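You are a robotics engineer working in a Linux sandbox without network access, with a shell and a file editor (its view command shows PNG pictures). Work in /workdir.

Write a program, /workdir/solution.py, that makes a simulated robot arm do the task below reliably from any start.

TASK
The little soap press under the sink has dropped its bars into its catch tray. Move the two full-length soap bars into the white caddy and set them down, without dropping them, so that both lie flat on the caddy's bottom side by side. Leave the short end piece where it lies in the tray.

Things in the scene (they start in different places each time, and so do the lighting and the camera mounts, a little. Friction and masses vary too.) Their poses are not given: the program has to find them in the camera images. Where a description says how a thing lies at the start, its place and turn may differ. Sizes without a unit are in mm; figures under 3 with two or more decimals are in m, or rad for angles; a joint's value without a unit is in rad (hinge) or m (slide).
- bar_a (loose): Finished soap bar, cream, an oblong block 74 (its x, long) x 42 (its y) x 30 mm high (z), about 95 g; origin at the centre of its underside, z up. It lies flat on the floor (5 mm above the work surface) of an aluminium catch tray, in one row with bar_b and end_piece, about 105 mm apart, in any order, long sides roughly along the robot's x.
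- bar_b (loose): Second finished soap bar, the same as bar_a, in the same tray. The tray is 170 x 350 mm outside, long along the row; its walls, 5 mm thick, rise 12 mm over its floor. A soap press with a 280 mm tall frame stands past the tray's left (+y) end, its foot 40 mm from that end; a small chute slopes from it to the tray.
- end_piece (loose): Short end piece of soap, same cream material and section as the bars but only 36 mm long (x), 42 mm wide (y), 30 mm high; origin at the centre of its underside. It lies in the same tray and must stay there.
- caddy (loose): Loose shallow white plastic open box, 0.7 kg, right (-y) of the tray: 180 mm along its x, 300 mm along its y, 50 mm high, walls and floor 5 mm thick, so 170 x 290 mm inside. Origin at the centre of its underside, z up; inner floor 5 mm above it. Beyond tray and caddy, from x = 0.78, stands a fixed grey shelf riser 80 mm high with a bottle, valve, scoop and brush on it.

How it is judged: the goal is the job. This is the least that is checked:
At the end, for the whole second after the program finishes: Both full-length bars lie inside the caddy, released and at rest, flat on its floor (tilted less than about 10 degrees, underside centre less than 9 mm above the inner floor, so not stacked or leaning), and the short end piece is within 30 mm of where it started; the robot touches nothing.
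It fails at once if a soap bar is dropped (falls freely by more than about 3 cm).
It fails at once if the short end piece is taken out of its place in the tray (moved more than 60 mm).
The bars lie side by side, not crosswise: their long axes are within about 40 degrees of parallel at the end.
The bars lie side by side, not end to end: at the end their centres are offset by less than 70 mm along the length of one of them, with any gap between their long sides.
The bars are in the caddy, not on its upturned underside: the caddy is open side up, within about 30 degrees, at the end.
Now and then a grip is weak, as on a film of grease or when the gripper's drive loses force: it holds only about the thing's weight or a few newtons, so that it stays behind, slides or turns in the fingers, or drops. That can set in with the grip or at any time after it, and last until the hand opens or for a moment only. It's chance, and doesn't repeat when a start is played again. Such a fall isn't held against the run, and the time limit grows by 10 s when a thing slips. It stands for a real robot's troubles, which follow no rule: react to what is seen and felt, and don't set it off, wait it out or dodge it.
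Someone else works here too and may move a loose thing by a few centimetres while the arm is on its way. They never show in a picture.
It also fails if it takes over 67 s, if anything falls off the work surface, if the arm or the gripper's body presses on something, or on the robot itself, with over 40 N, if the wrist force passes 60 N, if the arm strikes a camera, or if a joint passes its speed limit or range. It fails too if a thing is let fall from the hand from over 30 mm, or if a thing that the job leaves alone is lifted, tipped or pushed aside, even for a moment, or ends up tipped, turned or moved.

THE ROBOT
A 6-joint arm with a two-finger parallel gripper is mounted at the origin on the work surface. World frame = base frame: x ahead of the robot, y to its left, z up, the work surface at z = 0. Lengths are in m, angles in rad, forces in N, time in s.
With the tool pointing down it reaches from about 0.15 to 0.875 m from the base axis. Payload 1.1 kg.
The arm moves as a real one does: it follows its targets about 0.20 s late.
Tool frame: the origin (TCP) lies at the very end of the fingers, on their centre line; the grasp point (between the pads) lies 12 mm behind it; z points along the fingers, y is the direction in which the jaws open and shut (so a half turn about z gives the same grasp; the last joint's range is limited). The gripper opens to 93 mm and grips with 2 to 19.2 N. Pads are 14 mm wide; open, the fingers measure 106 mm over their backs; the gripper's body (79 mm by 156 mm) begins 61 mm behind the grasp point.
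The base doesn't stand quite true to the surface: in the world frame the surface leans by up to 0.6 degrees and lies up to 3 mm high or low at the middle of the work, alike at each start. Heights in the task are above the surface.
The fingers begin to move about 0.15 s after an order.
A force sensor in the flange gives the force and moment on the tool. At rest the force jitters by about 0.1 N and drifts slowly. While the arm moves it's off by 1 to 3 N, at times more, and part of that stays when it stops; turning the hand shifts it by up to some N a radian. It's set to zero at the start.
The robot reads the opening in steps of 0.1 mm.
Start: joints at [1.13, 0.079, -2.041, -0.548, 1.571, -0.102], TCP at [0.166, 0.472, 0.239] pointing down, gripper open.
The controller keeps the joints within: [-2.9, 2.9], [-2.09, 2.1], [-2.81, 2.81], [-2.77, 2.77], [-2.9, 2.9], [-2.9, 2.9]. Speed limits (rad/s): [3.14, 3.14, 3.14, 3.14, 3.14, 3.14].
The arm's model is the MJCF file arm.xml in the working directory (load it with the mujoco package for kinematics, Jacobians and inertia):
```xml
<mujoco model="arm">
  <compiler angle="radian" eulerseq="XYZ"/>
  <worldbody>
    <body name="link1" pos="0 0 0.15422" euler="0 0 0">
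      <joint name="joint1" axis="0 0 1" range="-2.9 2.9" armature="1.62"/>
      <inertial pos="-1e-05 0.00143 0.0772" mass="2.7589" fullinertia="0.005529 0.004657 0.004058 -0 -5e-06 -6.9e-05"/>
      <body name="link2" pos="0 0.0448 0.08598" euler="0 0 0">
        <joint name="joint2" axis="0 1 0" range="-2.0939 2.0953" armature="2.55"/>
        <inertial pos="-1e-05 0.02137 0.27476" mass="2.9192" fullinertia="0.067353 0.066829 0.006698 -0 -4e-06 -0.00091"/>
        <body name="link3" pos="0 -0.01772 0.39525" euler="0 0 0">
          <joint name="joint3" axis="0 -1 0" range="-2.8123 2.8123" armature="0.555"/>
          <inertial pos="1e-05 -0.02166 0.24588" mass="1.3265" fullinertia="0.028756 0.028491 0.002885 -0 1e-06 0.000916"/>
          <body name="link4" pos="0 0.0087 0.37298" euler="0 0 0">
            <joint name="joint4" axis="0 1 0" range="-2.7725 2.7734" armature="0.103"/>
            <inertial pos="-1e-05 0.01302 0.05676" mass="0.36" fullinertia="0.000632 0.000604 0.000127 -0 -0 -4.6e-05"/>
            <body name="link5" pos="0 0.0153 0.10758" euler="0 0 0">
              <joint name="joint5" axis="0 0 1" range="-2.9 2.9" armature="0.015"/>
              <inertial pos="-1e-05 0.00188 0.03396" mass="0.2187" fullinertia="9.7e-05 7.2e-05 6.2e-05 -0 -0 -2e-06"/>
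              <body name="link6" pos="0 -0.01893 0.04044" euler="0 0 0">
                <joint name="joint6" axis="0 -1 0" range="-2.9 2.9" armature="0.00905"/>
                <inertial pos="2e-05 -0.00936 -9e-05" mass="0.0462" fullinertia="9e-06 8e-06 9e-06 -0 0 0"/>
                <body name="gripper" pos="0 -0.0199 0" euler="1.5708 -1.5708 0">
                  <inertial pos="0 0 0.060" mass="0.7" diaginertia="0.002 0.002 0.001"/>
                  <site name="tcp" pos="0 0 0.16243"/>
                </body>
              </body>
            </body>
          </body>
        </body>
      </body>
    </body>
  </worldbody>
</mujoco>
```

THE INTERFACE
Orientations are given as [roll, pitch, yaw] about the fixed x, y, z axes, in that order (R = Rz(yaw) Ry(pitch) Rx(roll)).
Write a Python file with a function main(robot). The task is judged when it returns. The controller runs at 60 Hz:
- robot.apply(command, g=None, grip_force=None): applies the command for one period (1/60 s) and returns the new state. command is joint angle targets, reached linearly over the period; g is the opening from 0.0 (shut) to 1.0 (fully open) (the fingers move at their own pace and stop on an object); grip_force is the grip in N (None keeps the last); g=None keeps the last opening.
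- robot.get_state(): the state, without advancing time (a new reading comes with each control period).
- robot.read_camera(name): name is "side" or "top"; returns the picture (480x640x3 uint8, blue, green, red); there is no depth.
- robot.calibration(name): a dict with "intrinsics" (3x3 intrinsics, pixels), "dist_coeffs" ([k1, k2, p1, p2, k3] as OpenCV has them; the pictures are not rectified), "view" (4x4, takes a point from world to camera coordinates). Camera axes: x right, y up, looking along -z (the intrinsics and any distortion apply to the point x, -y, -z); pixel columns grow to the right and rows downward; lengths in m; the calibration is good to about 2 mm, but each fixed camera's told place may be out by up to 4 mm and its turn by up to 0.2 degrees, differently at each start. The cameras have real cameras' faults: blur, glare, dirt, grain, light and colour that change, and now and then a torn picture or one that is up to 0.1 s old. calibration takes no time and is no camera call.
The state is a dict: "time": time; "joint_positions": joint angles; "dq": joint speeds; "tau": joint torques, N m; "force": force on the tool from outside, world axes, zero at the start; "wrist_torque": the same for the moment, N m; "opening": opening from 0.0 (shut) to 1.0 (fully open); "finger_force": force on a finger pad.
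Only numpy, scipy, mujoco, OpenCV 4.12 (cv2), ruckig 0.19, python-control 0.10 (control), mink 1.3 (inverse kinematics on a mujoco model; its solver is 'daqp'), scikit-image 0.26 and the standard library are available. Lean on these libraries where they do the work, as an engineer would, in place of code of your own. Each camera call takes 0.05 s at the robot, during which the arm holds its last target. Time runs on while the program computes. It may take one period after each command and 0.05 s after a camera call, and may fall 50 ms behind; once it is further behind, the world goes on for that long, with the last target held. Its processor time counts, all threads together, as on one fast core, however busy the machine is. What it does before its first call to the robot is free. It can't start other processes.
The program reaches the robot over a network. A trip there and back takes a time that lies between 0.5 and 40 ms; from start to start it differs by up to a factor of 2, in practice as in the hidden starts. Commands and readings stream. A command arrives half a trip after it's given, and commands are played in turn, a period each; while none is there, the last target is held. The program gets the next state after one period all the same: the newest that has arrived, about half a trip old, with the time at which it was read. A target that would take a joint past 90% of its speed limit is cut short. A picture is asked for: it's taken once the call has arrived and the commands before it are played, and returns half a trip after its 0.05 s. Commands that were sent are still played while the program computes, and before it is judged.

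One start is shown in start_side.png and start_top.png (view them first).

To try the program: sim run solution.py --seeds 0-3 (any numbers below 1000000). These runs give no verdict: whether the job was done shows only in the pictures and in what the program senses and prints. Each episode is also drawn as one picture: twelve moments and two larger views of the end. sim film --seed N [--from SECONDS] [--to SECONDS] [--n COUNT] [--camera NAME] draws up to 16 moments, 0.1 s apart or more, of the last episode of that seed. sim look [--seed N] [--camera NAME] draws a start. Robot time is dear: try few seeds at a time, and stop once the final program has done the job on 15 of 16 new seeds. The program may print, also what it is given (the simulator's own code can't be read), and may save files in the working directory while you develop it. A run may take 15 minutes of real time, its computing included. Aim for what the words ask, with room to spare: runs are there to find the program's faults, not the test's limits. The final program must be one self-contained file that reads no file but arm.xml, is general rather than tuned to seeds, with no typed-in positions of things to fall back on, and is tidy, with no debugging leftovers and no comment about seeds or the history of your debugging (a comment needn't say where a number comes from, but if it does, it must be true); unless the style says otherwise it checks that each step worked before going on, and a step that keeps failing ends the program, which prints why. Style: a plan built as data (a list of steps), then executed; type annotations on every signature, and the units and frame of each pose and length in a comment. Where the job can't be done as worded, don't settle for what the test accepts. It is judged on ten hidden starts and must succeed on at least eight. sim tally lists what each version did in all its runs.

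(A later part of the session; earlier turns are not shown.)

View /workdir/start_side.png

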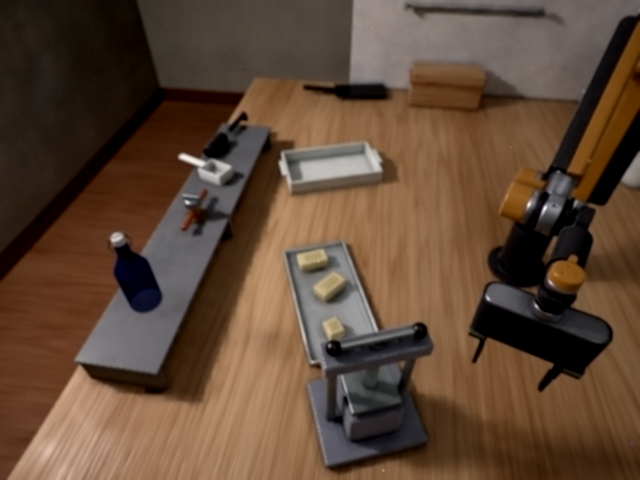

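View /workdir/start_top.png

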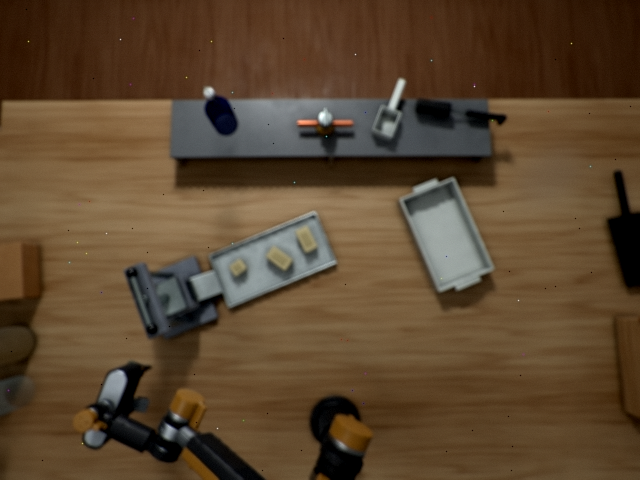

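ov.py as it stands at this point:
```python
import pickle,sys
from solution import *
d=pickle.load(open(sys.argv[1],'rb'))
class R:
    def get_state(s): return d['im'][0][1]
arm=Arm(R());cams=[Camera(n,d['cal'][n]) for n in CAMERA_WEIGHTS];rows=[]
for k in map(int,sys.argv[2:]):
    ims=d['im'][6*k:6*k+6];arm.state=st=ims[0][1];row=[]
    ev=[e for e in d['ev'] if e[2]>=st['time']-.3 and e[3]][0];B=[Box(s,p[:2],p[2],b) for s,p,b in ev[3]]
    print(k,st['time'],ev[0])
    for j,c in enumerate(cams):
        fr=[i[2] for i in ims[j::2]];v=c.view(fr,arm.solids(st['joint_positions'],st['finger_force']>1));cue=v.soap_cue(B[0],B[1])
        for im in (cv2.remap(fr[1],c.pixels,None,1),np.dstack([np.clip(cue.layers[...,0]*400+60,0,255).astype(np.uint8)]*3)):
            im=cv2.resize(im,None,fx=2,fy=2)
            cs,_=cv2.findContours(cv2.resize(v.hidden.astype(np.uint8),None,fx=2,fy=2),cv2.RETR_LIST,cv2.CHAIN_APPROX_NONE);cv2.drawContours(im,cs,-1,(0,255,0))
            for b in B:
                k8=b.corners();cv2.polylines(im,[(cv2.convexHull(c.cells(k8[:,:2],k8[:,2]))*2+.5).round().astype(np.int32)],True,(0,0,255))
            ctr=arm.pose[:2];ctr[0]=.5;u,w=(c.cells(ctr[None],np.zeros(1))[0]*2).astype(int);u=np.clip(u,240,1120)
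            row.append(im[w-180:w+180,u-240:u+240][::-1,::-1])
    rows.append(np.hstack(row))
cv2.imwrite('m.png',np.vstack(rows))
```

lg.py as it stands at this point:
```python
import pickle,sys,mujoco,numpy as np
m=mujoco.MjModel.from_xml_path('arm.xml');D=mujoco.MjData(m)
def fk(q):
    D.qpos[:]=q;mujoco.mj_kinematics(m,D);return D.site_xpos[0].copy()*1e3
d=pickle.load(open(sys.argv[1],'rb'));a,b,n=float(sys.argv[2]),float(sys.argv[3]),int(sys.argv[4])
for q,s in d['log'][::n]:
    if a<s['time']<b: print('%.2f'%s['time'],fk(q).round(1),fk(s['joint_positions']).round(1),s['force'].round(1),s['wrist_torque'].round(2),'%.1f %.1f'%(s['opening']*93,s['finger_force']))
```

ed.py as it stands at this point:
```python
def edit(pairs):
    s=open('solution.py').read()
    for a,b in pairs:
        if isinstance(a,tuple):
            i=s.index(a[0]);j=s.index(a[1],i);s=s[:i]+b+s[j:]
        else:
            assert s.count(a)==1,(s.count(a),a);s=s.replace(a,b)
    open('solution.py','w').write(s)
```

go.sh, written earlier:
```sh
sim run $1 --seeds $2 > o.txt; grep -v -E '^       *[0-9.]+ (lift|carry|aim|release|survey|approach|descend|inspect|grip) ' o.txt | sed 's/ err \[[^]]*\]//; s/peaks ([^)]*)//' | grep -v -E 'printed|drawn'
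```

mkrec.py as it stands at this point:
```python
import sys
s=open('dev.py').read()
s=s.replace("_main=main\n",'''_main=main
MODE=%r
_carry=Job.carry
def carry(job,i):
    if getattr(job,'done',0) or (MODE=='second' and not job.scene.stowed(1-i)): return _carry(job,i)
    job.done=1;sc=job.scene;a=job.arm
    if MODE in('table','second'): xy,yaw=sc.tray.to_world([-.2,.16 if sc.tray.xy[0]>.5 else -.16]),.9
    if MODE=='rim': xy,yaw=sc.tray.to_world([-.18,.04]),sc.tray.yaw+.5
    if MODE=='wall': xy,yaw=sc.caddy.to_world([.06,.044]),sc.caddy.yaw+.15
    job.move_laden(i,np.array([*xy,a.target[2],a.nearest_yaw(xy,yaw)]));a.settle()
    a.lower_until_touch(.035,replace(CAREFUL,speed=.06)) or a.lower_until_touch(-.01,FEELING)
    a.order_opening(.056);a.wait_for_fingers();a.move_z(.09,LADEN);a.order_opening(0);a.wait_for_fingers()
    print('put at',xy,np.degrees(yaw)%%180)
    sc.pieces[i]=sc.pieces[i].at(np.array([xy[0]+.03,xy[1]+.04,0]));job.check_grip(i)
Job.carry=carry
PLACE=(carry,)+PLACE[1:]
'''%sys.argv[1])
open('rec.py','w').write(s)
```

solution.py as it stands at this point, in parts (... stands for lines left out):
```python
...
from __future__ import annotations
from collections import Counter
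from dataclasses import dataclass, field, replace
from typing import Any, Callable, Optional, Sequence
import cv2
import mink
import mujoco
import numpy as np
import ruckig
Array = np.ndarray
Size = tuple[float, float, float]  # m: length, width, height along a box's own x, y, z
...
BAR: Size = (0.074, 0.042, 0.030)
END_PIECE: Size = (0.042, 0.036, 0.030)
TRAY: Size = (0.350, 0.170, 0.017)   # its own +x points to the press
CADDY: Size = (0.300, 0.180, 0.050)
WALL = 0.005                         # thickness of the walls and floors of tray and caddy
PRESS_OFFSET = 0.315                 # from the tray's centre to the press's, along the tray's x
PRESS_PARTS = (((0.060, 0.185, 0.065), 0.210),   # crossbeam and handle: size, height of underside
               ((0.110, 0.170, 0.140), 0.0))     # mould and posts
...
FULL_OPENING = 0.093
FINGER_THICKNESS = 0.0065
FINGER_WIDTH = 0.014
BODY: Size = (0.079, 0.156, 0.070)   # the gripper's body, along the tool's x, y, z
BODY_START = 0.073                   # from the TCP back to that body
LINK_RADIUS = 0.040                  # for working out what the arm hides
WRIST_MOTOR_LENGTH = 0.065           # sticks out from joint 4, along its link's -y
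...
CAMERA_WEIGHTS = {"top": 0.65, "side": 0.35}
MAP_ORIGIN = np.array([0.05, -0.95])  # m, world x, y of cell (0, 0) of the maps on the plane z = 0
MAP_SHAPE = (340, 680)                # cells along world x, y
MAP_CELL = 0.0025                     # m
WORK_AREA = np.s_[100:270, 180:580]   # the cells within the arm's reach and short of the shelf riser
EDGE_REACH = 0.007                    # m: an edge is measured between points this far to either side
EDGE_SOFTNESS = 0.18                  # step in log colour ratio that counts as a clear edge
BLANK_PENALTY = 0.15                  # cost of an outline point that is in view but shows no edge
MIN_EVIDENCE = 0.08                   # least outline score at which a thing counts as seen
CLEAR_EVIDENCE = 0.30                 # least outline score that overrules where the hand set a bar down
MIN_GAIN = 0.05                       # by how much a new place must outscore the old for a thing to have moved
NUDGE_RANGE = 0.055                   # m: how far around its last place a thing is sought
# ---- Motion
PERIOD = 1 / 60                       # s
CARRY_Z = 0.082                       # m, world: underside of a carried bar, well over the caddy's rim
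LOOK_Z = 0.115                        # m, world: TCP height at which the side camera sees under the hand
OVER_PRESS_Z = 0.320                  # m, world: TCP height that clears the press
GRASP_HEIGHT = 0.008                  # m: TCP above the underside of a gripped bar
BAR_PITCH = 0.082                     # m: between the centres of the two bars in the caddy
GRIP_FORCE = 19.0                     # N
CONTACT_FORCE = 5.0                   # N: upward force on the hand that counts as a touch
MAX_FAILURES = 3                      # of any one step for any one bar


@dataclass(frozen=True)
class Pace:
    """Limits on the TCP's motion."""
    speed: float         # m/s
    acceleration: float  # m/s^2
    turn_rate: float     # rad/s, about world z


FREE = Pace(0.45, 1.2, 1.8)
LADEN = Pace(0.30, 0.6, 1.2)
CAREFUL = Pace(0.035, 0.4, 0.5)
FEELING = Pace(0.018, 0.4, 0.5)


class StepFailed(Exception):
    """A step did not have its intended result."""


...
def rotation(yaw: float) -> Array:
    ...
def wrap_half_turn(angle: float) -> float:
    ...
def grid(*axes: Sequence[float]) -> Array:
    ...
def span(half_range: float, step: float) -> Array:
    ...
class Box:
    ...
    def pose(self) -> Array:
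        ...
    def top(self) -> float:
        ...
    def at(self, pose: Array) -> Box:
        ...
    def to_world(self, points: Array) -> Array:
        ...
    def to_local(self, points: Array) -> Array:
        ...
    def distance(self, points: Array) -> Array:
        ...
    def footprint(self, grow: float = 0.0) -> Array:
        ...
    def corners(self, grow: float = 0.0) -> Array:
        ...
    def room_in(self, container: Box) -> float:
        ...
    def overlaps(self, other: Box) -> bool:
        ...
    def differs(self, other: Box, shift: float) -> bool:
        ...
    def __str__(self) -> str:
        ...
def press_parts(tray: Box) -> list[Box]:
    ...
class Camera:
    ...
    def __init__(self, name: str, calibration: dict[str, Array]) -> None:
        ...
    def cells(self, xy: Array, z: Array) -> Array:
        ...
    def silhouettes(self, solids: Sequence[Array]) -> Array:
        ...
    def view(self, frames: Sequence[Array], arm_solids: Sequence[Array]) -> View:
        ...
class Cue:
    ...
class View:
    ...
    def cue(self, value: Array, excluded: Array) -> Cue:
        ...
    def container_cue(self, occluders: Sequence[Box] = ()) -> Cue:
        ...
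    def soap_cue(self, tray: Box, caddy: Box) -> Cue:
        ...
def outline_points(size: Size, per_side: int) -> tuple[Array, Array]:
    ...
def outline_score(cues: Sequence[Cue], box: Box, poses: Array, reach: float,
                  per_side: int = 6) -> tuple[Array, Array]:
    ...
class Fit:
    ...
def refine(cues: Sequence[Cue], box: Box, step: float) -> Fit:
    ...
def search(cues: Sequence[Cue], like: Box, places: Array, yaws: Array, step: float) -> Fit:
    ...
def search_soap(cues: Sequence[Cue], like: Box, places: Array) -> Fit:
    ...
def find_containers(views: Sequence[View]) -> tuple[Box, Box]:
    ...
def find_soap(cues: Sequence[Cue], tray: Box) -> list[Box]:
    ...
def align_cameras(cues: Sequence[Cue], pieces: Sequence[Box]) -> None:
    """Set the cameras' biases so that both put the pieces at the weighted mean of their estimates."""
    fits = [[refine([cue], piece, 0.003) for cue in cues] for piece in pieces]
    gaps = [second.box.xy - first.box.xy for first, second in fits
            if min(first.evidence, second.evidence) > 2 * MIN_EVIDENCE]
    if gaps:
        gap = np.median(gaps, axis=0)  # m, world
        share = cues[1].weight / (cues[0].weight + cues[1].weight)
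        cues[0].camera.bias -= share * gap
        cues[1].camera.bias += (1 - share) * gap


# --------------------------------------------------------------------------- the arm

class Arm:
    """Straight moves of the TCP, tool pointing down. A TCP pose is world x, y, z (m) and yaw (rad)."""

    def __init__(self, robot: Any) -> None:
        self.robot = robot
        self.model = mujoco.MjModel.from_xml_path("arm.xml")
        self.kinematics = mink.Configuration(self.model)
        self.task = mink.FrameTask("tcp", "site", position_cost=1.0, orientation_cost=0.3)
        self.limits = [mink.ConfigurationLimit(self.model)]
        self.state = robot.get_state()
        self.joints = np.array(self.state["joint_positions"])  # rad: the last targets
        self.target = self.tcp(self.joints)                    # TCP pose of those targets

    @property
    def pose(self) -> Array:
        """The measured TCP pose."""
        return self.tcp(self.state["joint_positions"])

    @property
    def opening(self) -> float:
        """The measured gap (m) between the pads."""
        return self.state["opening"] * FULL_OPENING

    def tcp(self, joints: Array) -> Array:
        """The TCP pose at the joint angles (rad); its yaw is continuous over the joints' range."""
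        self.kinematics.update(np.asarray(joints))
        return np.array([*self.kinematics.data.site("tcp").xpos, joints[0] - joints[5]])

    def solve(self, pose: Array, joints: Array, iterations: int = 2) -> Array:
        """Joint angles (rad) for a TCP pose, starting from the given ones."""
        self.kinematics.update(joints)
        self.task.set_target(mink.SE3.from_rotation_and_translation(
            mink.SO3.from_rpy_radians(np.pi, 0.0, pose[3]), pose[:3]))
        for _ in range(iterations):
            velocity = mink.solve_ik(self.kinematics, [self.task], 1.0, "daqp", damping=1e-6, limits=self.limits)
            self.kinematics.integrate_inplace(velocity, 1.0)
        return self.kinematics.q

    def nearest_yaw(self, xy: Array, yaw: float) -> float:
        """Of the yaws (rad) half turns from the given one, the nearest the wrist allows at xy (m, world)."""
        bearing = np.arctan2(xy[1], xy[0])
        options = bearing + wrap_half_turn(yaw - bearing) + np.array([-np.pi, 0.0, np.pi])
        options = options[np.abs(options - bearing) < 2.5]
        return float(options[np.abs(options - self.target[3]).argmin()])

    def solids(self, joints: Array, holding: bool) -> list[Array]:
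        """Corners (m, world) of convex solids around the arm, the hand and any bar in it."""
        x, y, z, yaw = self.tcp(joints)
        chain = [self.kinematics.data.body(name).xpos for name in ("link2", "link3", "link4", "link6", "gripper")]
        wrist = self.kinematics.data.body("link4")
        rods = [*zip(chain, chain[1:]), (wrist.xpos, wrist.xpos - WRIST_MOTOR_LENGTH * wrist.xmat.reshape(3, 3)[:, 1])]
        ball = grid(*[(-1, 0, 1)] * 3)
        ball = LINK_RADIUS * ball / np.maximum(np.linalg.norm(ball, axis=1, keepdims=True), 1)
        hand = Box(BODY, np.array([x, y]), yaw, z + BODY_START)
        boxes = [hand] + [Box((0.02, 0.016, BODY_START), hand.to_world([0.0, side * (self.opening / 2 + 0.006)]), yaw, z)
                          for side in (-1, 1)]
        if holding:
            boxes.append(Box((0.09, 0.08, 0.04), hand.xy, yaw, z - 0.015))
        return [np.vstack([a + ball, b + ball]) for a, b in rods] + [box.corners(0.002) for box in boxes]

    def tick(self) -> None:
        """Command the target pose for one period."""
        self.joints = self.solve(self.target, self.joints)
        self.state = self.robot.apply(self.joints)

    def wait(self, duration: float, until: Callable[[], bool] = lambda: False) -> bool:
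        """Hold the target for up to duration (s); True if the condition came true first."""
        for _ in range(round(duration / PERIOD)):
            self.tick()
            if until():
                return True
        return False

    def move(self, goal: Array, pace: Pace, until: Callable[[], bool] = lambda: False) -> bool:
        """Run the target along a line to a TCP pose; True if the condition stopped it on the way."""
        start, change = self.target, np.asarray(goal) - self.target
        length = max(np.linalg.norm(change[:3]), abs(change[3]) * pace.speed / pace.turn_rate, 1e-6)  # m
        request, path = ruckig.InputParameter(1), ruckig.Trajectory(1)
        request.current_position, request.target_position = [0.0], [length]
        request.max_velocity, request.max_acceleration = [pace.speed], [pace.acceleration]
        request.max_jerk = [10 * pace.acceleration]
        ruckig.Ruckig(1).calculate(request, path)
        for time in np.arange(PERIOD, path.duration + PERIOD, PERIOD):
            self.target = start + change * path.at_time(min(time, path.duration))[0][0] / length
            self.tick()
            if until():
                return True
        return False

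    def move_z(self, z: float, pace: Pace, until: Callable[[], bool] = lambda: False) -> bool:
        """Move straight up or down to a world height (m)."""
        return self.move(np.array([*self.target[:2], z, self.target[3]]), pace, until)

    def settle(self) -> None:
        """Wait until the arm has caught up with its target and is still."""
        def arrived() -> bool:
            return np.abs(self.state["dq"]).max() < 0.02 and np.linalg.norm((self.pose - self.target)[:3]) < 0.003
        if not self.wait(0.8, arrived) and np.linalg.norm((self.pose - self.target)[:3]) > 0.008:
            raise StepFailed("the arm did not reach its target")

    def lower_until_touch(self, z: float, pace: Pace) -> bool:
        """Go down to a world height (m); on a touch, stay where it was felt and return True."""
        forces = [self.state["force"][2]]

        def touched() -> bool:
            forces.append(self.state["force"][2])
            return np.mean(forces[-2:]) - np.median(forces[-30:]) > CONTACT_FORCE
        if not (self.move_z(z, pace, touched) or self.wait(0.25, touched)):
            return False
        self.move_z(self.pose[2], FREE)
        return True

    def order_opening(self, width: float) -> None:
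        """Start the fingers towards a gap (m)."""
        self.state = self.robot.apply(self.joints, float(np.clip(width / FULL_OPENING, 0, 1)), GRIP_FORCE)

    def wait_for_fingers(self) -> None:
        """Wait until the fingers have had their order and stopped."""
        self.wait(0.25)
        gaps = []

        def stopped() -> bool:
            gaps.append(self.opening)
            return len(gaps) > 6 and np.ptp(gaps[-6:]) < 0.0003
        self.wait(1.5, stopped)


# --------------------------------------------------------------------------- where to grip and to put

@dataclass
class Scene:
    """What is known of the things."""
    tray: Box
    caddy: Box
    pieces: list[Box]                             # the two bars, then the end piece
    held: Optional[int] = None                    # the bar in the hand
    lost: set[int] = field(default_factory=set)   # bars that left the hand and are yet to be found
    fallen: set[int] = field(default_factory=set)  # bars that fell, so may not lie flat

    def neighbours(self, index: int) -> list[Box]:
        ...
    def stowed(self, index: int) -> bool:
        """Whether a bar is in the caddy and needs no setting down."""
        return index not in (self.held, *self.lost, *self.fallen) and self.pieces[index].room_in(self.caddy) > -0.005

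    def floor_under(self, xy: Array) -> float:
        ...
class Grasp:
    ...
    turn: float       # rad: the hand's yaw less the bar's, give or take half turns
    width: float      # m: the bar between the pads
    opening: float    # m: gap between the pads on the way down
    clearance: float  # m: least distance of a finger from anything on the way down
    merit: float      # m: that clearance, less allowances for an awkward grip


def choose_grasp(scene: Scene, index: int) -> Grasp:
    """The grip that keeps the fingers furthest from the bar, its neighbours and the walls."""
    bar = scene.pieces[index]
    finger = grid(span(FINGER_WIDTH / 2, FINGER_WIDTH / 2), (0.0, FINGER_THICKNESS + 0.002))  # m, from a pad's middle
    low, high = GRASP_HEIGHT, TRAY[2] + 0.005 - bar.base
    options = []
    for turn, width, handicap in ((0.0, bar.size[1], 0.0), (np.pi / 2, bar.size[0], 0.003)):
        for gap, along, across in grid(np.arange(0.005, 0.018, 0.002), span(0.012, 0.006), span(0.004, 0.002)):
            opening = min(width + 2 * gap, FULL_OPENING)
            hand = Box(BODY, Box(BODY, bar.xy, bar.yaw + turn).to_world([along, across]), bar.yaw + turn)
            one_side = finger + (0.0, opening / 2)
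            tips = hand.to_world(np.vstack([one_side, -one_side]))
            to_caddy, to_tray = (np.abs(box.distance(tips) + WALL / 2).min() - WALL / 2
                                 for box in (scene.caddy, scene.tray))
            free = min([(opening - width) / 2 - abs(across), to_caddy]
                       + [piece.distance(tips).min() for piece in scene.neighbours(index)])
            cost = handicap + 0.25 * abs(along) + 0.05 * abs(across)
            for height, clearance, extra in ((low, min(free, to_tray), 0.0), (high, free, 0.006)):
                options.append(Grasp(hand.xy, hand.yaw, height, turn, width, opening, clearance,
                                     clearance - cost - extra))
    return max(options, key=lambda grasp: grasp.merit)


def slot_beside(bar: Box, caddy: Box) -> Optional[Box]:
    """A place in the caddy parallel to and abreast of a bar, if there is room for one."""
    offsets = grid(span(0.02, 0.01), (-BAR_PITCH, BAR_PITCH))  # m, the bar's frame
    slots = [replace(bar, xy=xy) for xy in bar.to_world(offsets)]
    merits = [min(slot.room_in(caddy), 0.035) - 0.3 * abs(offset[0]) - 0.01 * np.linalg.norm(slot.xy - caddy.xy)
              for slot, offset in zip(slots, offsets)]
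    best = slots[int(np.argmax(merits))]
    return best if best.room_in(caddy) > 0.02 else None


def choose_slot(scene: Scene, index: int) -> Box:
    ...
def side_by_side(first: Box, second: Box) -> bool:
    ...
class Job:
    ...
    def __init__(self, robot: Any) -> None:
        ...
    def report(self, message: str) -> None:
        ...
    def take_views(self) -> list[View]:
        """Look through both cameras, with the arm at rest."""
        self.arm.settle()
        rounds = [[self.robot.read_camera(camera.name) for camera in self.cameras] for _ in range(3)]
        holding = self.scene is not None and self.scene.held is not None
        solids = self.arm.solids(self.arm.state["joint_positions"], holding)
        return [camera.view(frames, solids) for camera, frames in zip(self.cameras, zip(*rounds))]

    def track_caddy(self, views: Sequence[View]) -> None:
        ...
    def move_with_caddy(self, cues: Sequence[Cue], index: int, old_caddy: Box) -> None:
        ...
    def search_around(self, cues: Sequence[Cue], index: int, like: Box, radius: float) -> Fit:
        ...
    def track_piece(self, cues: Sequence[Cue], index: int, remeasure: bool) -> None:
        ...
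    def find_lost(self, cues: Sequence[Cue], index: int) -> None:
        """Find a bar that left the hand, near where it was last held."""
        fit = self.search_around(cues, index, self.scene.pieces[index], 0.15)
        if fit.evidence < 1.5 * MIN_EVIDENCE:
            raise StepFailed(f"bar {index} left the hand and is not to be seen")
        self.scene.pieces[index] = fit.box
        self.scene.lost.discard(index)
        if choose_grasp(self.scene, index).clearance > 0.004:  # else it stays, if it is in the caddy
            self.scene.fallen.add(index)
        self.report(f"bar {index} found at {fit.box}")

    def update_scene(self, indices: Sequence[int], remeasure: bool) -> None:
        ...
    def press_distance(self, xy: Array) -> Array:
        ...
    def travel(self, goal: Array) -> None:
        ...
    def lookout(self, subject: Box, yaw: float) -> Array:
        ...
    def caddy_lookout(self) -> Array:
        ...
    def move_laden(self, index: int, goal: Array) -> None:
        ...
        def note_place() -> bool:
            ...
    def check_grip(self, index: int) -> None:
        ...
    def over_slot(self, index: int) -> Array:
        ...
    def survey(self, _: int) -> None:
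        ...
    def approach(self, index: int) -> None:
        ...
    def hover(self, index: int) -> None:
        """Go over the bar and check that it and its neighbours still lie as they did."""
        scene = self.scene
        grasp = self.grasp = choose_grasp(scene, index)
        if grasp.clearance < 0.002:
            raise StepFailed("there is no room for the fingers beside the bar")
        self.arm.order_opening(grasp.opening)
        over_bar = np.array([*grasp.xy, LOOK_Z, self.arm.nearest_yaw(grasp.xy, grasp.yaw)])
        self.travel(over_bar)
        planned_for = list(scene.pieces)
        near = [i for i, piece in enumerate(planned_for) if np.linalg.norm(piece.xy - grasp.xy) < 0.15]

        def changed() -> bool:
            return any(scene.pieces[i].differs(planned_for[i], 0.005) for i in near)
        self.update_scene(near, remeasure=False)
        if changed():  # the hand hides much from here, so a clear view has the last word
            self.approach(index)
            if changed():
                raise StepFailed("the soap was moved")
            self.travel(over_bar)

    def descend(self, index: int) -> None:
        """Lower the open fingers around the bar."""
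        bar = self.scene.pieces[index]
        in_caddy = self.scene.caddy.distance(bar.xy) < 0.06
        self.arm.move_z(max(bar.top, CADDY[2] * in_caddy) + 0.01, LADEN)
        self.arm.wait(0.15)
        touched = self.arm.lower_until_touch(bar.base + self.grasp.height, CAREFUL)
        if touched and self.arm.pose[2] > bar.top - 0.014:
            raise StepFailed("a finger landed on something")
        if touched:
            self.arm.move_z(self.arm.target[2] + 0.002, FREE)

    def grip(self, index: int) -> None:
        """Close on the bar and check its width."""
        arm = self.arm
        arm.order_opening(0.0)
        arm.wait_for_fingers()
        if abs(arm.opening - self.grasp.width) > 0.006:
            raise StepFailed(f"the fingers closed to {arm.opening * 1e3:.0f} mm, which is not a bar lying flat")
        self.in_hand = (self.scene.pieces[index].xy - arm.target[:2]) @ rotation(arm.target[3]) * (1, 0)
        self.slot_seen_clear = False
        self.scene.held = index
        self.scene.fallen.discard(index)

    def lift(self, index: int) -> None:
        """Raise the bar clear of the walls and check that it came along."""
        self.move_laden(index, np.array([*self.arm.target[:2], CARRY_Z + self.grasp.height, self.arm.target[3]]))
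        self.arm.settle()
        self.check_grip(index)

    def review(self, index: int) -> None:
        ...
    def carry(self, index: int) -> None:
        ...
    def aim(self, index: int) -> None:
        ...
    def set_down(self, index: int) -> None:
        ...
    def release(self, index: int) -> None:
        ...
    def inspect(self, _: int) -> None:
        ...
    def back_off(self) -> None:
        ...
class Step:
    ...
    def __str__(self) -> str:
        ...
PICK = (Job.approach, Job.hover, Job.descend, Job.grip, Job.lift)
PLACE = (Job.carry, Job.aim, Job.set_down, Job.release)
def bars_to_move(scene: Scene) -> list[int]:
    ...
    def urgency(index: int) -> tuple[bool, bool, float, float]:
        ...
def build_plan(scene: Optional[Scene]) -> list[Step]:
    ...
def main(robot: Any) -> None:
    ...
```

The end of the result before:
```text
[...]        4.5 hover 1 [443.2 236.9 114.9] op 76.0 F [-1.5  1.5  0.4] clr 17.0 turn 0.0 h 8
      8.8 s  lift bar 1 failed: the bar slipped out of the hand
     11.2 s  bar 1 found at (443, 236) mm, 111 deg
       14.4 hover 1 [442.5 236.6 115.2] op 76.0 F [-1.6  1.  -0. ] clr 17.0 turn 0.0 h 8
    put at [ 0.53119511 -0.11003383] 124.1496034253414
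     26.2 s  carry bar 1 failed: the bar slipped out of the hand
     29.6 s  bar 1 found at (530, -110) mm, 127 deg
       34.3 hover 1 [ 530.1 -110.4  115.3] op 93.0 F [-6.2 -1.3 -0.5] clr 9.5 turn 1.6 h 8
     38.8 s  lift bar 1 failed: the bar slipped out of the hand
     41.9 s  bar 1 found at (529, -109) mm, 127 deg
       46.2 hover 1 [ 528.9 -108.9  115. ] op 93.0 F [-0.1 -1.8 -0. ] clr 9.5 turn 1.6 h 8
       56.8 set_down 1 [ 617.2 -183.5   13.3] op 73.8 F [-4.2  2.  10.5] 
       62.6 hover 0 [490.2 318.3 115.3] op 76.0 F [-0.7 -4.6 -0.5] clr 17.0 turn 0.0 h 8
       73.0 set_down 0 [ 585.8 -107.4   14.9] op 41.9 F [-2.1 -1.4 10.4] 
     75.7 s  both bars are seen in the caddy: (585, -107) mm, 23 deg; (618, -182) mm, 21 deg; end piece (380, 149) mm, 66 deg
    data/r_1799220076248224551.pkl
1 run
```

```bash
cd /workdir; ls -t pics | head -5; python ov.py data/r_1799219783406739630.pkl 3 4 8 10; cp $(ls -t pics/film*_9.png | head -1) a.png
```

View /workdir/m.png

View /workdir/a.png

```text
film_42_7.png
film_41_8.png
film_40_9.png
film_40_6.png
film_38_18.png
3 16.325 approach
4 18.6667 approach
8 35.1833 hover
10 41.5333 hover
```

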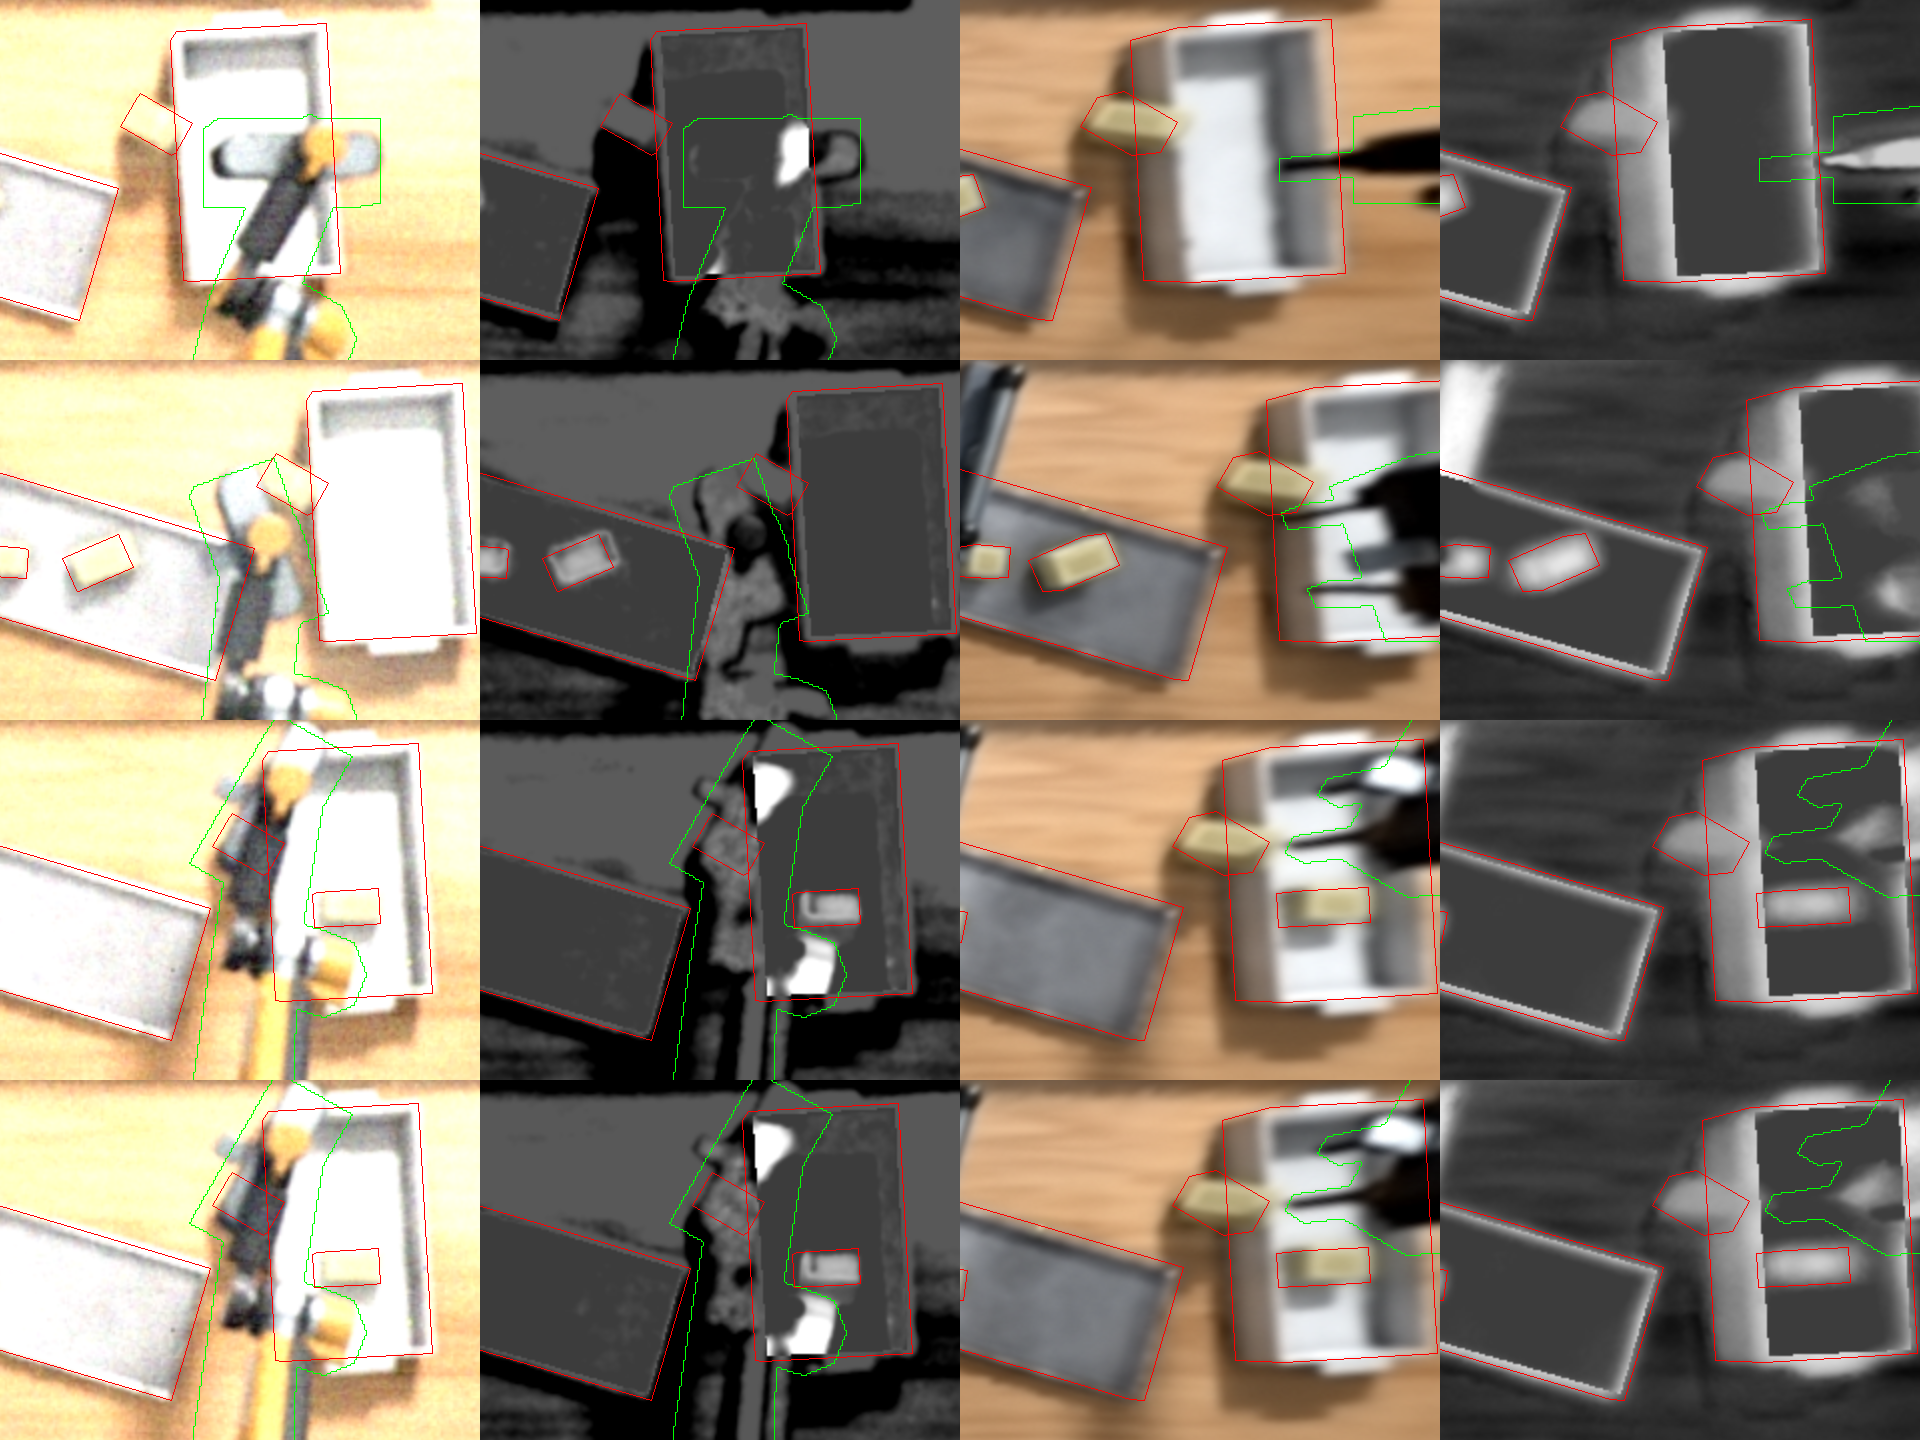

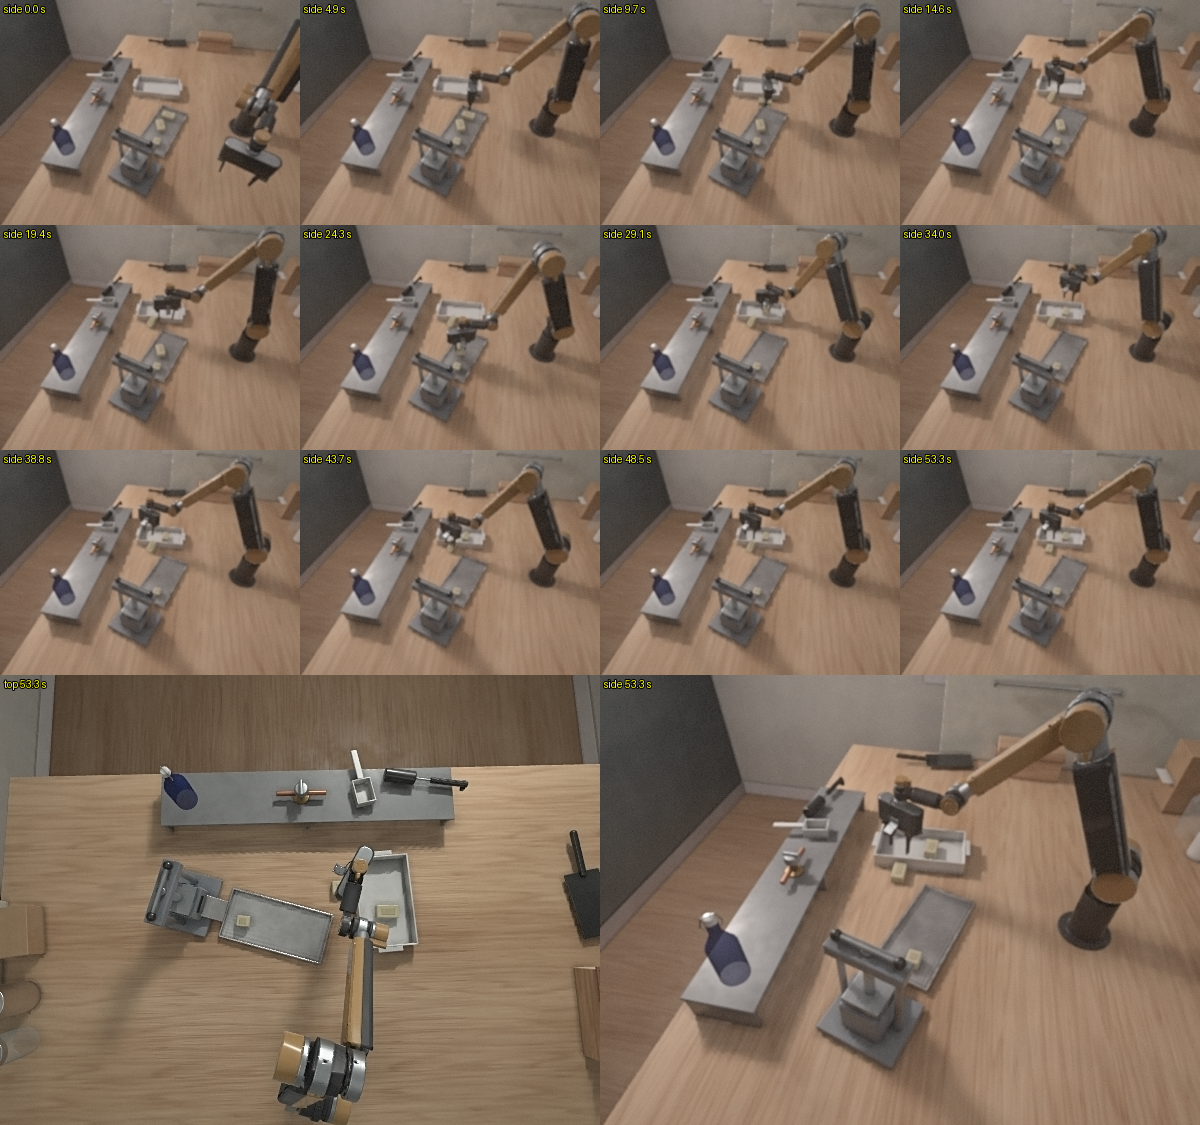

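```bash
cd /workdir; cat > pk.py <<'E'
import pickle,sys,numpy as np
d=pickle.load(open(sys.argv[1],'rb'));F=np.array([s['force'] for q,s in d['log']]);T=np.array([s['time'] for q,s in d['log']])
i=np.linalg.norm(F,axis=1).argmax();print(T[i],F[i],[(e[0],round(e[2],1)) for e in d['ev']])
E
python pk.py data/r_1799219812727962709.pkl;  python lg.py data/r_1799219812727962709.pkl 7.6 8.8 4; python lg.py data/r_1799219812727962709.pkl 22 24.5 6
```

```text
23.7583 [-6.53473624 -0.7348231  31.68079472] [('survey', 0.0), ('approach', 2.5), ('hover', 4.4), ('descend', 7.3), ('grip', 7.7), ('lift', 8.6), ('approach', 11.0), ('approach', 12.3), ('hover', 14.1), ('descend', 17.1), ('grip', 17.5), ('lift', 18.6), ('carry', 25.7), ('approach', 28.3), ('approach', 30.5), ('hover', 32.4), ('descend', 35.2), ('grip', 35.7), ('lift', 36.5), ('approach', 39.0), ('approach', 40.3), ('hover', 42.2), ('descend', 45.1), ('grip', 45.5), ('lift', 46.8), ('carry', 48.5), ('aim', 49.4), ('set_down', 52.4), ('release', 53.8), ('approach', 55.3), ('hover', 57.3), ('descend', 60.2), ('grip', 60.7), ('lift', 61.8), ('carry', 64.7), ('aim', 65.7), ('set_down', 68.5), ('release', 70.0), ('inspect', 71.1)]
7.63 [537.5 164.7  13. ] [537.5 164.7  13.1] [ 3.3 -5.7  0.8] [-0.27 -0.11  0.2 ] 41.9 19.0
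7.70 [537.5 164.7  13. ] [537.5 164.7  13.1] [ 2.8 -4.9  1.5] [-0.13 -0.04  0.19] 41.9 19.0
7.77 [537.5 164.7  13.1] [537.5 164.7  13.1] [ 2.9 -5.   1.8] [-0.14 -0.03  0.21] 41.9 19.0
7.83 [537.5 164.7  14.6] [537.5 164.7  13.1] [ 3.  -4.9  1.4] [-0.21 -0.04  0.17] 41.9 10.3
7.90 [537.5 164.7  18.6] [537.5 164.7  13.1] [ 2.9 -5.1  1.5] [-0.2  -0.06  0.2 ] 41.9 7.6
7.97 [537.5 164.7  25.3] [537.4 164.7  13.1] [ 3.5 -4.9  1.2] [-0.18 -0.13  0.18] 41.9 7.5
8.03 [537.5 164.7  34.6] [536.9 164.5  13.9] [ 2.5 -5.4 -1.5] [-0.17 -0.08  0.19] 41.9 7.5
8.10 [537.5 164.7  46.2] [537.1 164.6  17.6] [ 1.7 -6.  -1.2] [-0.18 -0.06  0.18] 41.9 7.5
8.17 [537.5 164.7  58.6] [537.5 164.7  24.2] [ 3.2 -4.9 -1. ] [-0.17 -0.1   0.21] 41.9 7.5
8.23 [537.5 164.7  70. ] [537.7 164.7  33.1] [ 3.8 -5.1 -2. ] [-0.14 -0.1   0.19] 41.6 7.5
8.30 [537.5 164.7  78.9] [538.  164.8  43.7] [ 2.  -5.6 -2. ] [-0.13 -0.11  0.19] 14.7 0.0
8.37 [537.5 164.7  85.2] [537.8 164.7  54.6] [ 1.6 -6.   0.5] [-0.16 -0.09  0.19] 3.6 0.0
8.43 [537.5 164.7  88.8] [537.7 164.7  65. ] [ 3.2 -3.9  0.3] [-0.16 -0.09  0.17] 0.9 0.0
8.50 [537.5 164.7  89.9] [537.9 164.8  74.1] [ 2.3 -4.5  0.2] [-0.15 -0.09  0.19] 0.4 0.0
8.57 [537.5 164.7  90. ] [537.9 164.8  81. ] [ 2.6 -3.7  0.8] [-0.16 -0.08  0.18] 0.4 0.0
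8.63 [537.5 164.7  90. ] [537.9 164.7  85.3] [ 2.5 -4.9 -0.1] [-0.12 -0.1   0.17] 0.4 0.0
8.70 [537.5 164.7  90. ] [537.7 164.7  87.5] [ 2.8 -4.7  0.8] [-0.14 -0.1   0.18] 0.4 0.0
8.77 [537.5 164.7  90. ] [537.4 164.7  88.5] [ 2.6 -4.7  0.3] [-0.15 -0.09  0.19] 3.8 0.0
22.01 [341.9   3.3  34.1] [342.    3.3  35.3] [ 1.1 -0.6 -0.8] [-0.03 -0.05  0.03] 41.9 19.0
22.11 [341.9   3.3  32.3] [342.1   3.3  35.2] [ 0.5 -0.2 -1. ] [-0.01 -0.02  0.02] 41.9 19.0
22.21 [341.9   3.3  30.5] [342.1   3.3  34.3] [ 0.9 -0.2 -0.1] [-0.04 -0.03  0.02] 41.9 19.0
22.31 [341.9   3.3  28.7] [341.9   3.3  32.6] [-0.  -0.3 -0.7] [-0.03 -0.03  0.02] 41.9 19.0
22.41 [341.9   3.3  26.9] [341.8   3.3  30.8] [ 0.7 -1.  -1.1] [-0.04 -0.03  0.01] 41.9 19.0
22.51 [341.9   3.3  25.1] [341.6   3.3  29. ] [ 0.5 -0.9 -0.9] [-0.02 -0.02  0.01] 41.9 19.0
22.61 [341.9   3.3  23.3] [341.4   3.3  27.2] [ 0.9 -0.6 -1.2] [-0.   -0.02  0.03] 41.9 19.0
22.71 [341.9   3.3  21.5] [341.3   3.4  25.3] [ 0.8  0.1 -1.3] [-0.01 -0.03  0.04] 41.9 19.0
22.81 [341.9   3.3  19.7] [341.1   3.4  23.5] [ 1.2 -0.2 -0.6] [-0.04 -0.03  0.04] 41.9 19.0
22.91 [341.9   3.3  17.9] [341.5   3.3  21.8] [ 1.  -0.5 -0.3] [-0.06 -0.04  0.01] 41.9 19.0
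23.01 [341.9   3.3  16.1] [341.6   3.3  20.1] [ 0.7 -0.2 -0.2] [-0.06 -0.03  0.03] 41.9 19.0
23.11 [341.9   3.3  14.3] [341.8   3.3  18.3] [ 0.7 -1.1 -0.6] [-0.04 -0.02  0.03] 41.9 19.0
23.21 [341.9   3.3  12.5] [341.8   3.3  16.5] [ 1.2 -1.3  0.1] [-0.07 -0.05  0.04] 41.9 19.0
23.31 [341.9   3.3  10.7] [341.9   3.3  14.7] [ 0.3 -1.2 -1. ] [-0.06 -0.02  0.  ] 41.9 19.0
23.41 [341.9   3.3   8.9] [341.9   3.3  12.9] [ 0.6 -0.9 -0.2] [-0.05 -0.03  0.01] 41.9 19.0
23.51 [341.9   3.3   7.1] [341.9   3.3  11.1] [ 0.5 -1.2 -0.6] [-0.05 -0.03 -0.  ] 41.9 19.0
23.61 [341.9   3.3   6. ] [342.6   3.3  10. ] [-2.6 -1.1 15.7] [0.15 0.85 0.05] 41.9 19.0
23.71 [341.9   3.3   8.8] [344.    3.1   9.8] [-5.3 -0.9 26.8] [0.28 1.36 0.  ] 41.9 19.1
23.81 [341.9   3.3  10. ] [344.5   3.1   9.8] [-6.  -0.3 28.6] [0.33 1.5  0.03] 41.9 19.1
23.91 [341.9   3.3  10. ] [344.4   3.1   9.8] [ 3.  -1.   6.2] [ 0.02 -0.27  0.02] 41.9 19.0
24.01 [341.9   3.3  10. ] [343.6   3.2   9.7] [ 2.3 -0.2 -0.1] [-0.03 -0.06  0.05] 43.0 0.0
24.11 [341.9   3.3  10. ] [342.6   3.3   9.4] [ 1.5 -1.1  0.3] [-0.05 -0.05  0.04] 54.1 0.0
24.21 [341.9   3.3  10. ] [342.3   3.3   9.5] [ 1.1 -1.2  0.3] [-0.04 -0.04  0.03] 55.8 0.0
24.31 [341.9   3.3  10.1] [342.1   3.3   9.7] [ 1.6 -1.1 -0.1] [-0.04 -0.05  0.05] 55.9 0.0
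24.41 [341.9   3.3  12.4] [342.    3.3   9.9] [ 1.1 -1.6  0.3] [-0.06 -0.06  0.04] 56.0 0.0
```

```bash
cd /workdir; python - <<'E'
from ed import edit
edit([
("        self.move_z(self.pose[2], FREE)\n        return True","        self.target = np.array([*self.target[:2], self.pose[2], self.target[3]])  # at once: the arm lags\n        self.wait(0.1)\n        return True"),
("CAREFUL = Pace(0.035, 0.4, 0.5)\nFEELING = Pace(0.018, 0.4, 0.5)","LOWERING = Pace(0.040, 0.4, 0.5)   # a touch is possible, and the bar would give in the fingers\nPROBING = Pace(0.025, 0.4, 0.5)    # a touch is possible, on a bare finger\nLANDING = Pace(0.016, 0.4, 0.5)    # a touch is expected"),
("MAX_FAILURES = 3 ","MAX_FAILURES = 4 "),
("""    held: Optional[int] = None                    # the bar in the hand
    lost: set[int] = field(default_factory=set)   # bars that left the hand and are yet to be found
    fallen: set[int] = field(default_factory=set)  # bars that fell, so may not lie flat
""","""    held: Optional[int] = None                        # the bar in the hand
    lost: set[int] = field(default_factory=set)       # bars that left the hand and are yet to be found
    doubtful: set[int] = field(default_factory=set)   # bars that may not lie flat, or not quite where seen
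"""),
("    pieces: list[Box]                             #","    pieces: list[Box]                                 #"),
("""        return index not in (self.held, *self.lost, *self.fallen) and self.pieces[index].room_in(self.caddy) > -0.005""",
"""        settled = index not in (self.held, *self.lost, *self.doubtful)
        return settled and self.pieces[index].room_in(self.caddy) > -0.005"""),
("self.scene.fallen.add","self.scene.doubtful.add"),("self.scene.fallen.discard","self.scene.doubtful.discard"),
(("def choose_grasp(","def slot_beside("),'''def choose_grasp(scene: Scene, index: int) -> Grasp:
    """The grip that keeps the fingers furthest from the bar, its neighbours and the walls."""
    bar = scene.pieces[index]
    doubt = 0.010 if index in scene.doubtful else 0.0  # m: extra berth for the bar itself
    finger = grid(span(FINGER_WIDTH / 2, FINGER_WIDTH / 2), (0.0, FINGER_THICKNESS + 0.002))  # m, from a pad's middle
    over_tray_wall = TRAY[2] + 0.005 - bar.base        # m: a grasp height that clears the tray's wall
    options = []
    for turn, width, handicap in ((0.0, bar.size[1], 0.0), (np.pi / 2, bar.size[0], 0.003)):
        gaps = np.arange(0.005, min(0.018 + doubt, (FULL_OPENING - width) / 2), 0.002)  # m, pad to bar
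        for gap, along, across in grid(gaps, span(0.012, 0.006), span(0.004, 0.002)):
            hand = Box(BODY, bar.xy + rotation(bar.yaw + turn) @ (along, across), bar.yaw + turn)
            one_side = finger + (0.0, width / 2 + gap)
            tips = hand.to_world(np.vstack([one_side, -one_side]))
            to_bar = gap - abs(across)
            to_caddy, to_tray = (np.abs(box.distance(tips) + WALL / 2).min() - WALL / 2
                                 for box in (scene.caddy, scene.tray))
            to_rest = min([to_caddy] + [piece.distance(tips).min() for piece in scene.neighbours(index)])
            cost = handicap + 0.25 * abs(along) + 0.05 * abs(across)
            for height, free, extra in ((GRASP_HEIGHT, min(to_rest, to_tray), 0.0), (over_tray_wall, to_rest, 0.008)):
                options.append(Grasp(hand.xy, hand.yaw, height, turn, width, width + 2 * gap, min(free, to_bar),
                                     min(free, to_bar - doubt) - cost - extra))
    return max(options, key=lambda grasp: (grasp.clearance > MIN_CLEARANCE, grasp.merit))


'''),
("grasp.clearance < 0.002","grasp.clearance <= MIN_CLEARANCE"),
("GRIP_FORCE = 19.0 ","MIN_CLEARANCE = 0.002                 # m: least room around the fingers with which a grip is tried\nGRIP_FORCE = 19.0 "),
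(("    def descend(self","    def grip(self"),'''    def descend(self, index: int) -> None:
        """Lower the open fingers around the bar."""
        arm, bar = self.arm, self.scene.pieces[index]
        top = CADDY[2] + 0.01 if self.scene.caddy.distance(bar.xy) < 0.06 else bar.top  # m: of what may be hit
        arm.move_z(top + 0.008, LADEN)
        arm.wait(0.15)
        if arm.lower_until_touch(bar.base + self.grasp.height, PROBING):
            if arm.target[2] > bar.top - 0.014:
                self.scene.doubtful.add(index)
                raise StepFailed("a finger landed on something")
            arm.move_z(arm.target[2] + 0.002, FREE)  # deep enough to grip; just take the load off

'''),
("""        arm.settle()
        touched = (arm.lower_until_touch(floor_z + 0.012, replace(CAREFUL, speed=0.05))
                   or arm.lower_until_touch(floor_z - 0.02, FEELING))
""","""        arm.settle()
        arm.move_z(floor_z + CADDY[2] + 0.005, LADEN)
        touched = arm.lower_until_touch(floor_z + 0.01, LOWERING) or arm.lower_until_touch(floor_z - 0.02, LANDING)
"""),
])
E
sed -i 's/replace(CAREFUL,speed=.06)/LOWERING/; s/FEELING/LANDING/' mkrec.py; python mkdev.py; rm data/r_*; python mkrec.py table;  bash go.sh rec.py 9; bash go.sh dev.py 18,28,29,30
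```

```text
seed 9: ran (51.66 s, 1.91 s of it while the program computed)
  : {'wrist_N': 9.11, 'joint_speed': 0.7}; upsets: ['caddy was moved 22 mm at 10.4 s']
      0.0 s  tray (455, 114) mm, 74 deg; caddy (547, -233) mm, 4 deg; bars and end piece: (435, 23) mm, 2 deg; (470, 115) mm, 112 deg; (471, 224) mm, 84 deg
       4.6 hover 0 [431.8  24.4 114.9] op 76.0 F [-3.1 -3.  -0.2] clr 17.0 turn 0.0 h 8
    put at [ 0.5522943  -0.12343902] 51.56620156177409
     14.0 s  carry bar 0 failed: the bar slipped out of the hand
     16.6 s  the caddy is now at (527, -244) mm, 5 deg
     16.6 s  bar 0 found at (567, -127) mm, 57 deg
       20.9 hover 1 [467.6 112.4 115.2] op 76.0 F [-6.5 -1.3  0.2] clr 17.0 turn 0.0 h 8
       31.3 set_down 1 [ 487.4 -248.6   14.8] op 42.5 F [-9.2  2.1  9.1] 
       35.8 hover 0 [ 562.8 -140.4  115. ] op 92.0 F [-6.9  2.  -0.3] clr 6.8 turn 0.0 h 8
       47.0 set_down 0 [ 569.8 -253.4   13.1] op 42.2 F [-9.1 -0.8  7.3] 
     49.6 s  both bars are seen in the caddy: (567, -240) mm, 95 deg; (486, -247) mm, 95 deg; end piece (467, 222) mm, 81 deg
    data/r_1799220257118772646.pkl
1 run
seed 18: ran (39.23 s, 1.43 s of it while the program computed)
  : {'wrist_N': 9.65, 'joint_speed': 0.48}; upsets: ['caddy was moved 35 mm at 10.9 s']
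      0.0 s  tray (517, 275) mm, 101 deg; caddy (477, -314) mm, 146 deg; bars and end piece: (509, 350) mm, 20 deg; (515, 171) mm, 85 deg; (514, 269) mm, 72 deg
       4.6 hover 1 [514.1 177.9 115. ] op 72.0 F [-0.1 -0.1  0. ] clr 14.9 turn 0.0 h 8
     12.0 s  the caddy is now at (507, -295) mm, 146 deg
       17.1 set_down 1 [ 546.4 -313.8   15.6] op 42.0 F [-1.8  2.  11.2] 
       22.5 hover 0 [514.  350.8 115.1] op 76.0 F [3.  1.7 0.1] clr 17.0 turn 0.0 h 8
       34.6 set_down 0 [ 478.  -267.7   16.5] op 41.9 F [-2.2  1.4 11. ] 
     37.2 s  both bars are seen in the caddy: (473, -272) mm, 56 deg; (541, -318) mm, 56 deg; end piece (514, 269) mm, 72 deg
    data/r_1799220330362639870.pkl
seed 28: ran (37.96 s, 1.43 s of it while the program computed)
  : {'wrist_N': 8.61, 'joint_speed': 0.3}
      0.0 s  tray (537, 343) mm, 105 deg; caddy (489, -283) mm, 69 deg; bars and end piece: (499, 442) mm, 22 deg; (534, 352) mm, 25 deg; (553, 236) mm, 107 deg
       4.4 hover 1 [532.3 351.5 115.1] op 76.0 F [-1.3 -1.2  0.7] clr 17.0 turn 0.0 h 8
       16.5 set_down 1 [ 476.3 -322.9   16.9] op 42.0 F [-2.5  1.7  9.7] 
       21.9 hover 0 [498.2 441.  115.1] op 76.0 F [-1.6 -0.6  0.2] clr 17.0 turn 0.0 h 8
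       33.3 set_down 0 [ 504.4 -246.2   16.6] op 41.9 F [-4.   0.5  9.4] 
     35.9 s  both bars are seen in the caddy: (507, -246) mm, 168 deg; (478, -323) mm, 162 deg; end piece (553, 236) mm, 107 deg
    data/r_1799220332740861735.pkl
seed 29: ran (36.64 s, 1.31 s of it while the program computed)
  : {'wrist_N': 9.91, 'joint_speed': 0.5}
      0.0 s  tray (547, 165) mm, 99 deg; caddy (585, -281) mm, 145 deg; bars and end piece: (550, 58) mm, 12 deg; (528, 239) mm, 10 deg; (533, 162) mm, 81 deg
       4.6 hover 0 [549.4  58.5 115.1] op 76.0 F [ 0.6 -6.1 -0.3] clr 17.0 turn 0.0 h 8
       15.2 set_down 0 [ 620.5 -305.7   14.7] op 41.9 F [-1.2 -0.4  8.5] 
       20.3 hover 1 [527.2 234.4 115.3] op 64.0 F [ 1.4 -7.   0.7] clr 11.0 turn 0.0 h 8
       32.1 set_down 1 [ 557.7 -255.4   15.5] op 42.6 F [-0.7 -0.6 10.3] 
     34.6 s  both bars are seen in the caddy: (618, -305) mm, 57 deg; (558, -251) mm, 54 deg; end piece (533, 163) mm, 87 deg
    data/r_1799220330731993705.pkl
seed 30: ran (36.98 s, 1.4 s of it while the program computed)
  : {'wrist_N': 9.21, 'joint_speed': 0.42}
      0.0 s  tray (416, 340) mm, 91 deg; caddy (554, -263) mm, 137 deg; bars and end piece: (413, 228) mm, 6 deg; (413, 318) mm, 20 deg; (427, 444) mm, 97 deg
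       4.5 hover 0 [412.1 229.1 114.9] op 72.0 F [ 2.2 -0.5  0.3] clr 13.3 turn 0.0 h 8
       15.7 set_down 0 [ 585.2 -292.2   15. ] op 41.9 F [-1.5  2.   7.7] 
       21.0 hover 1 [413.5 316.  115. ] op 76.0 F [ 2.2  0.9 -0.5] clr 17.0 turn 0.0 h 8
       32.3 set_down 1 [ 528.8 -236.4   15.4] op 41.9 F [-1.7  2.1 10. ] 
     34.9 s  both bars are seen in the caddy: (587, -293) mm, 45 deg; (529, -238) mm, 45 deg; end piece (427, 444) mm, 97 deg
    data/r_1799220327234971220.pkl
4 run
```

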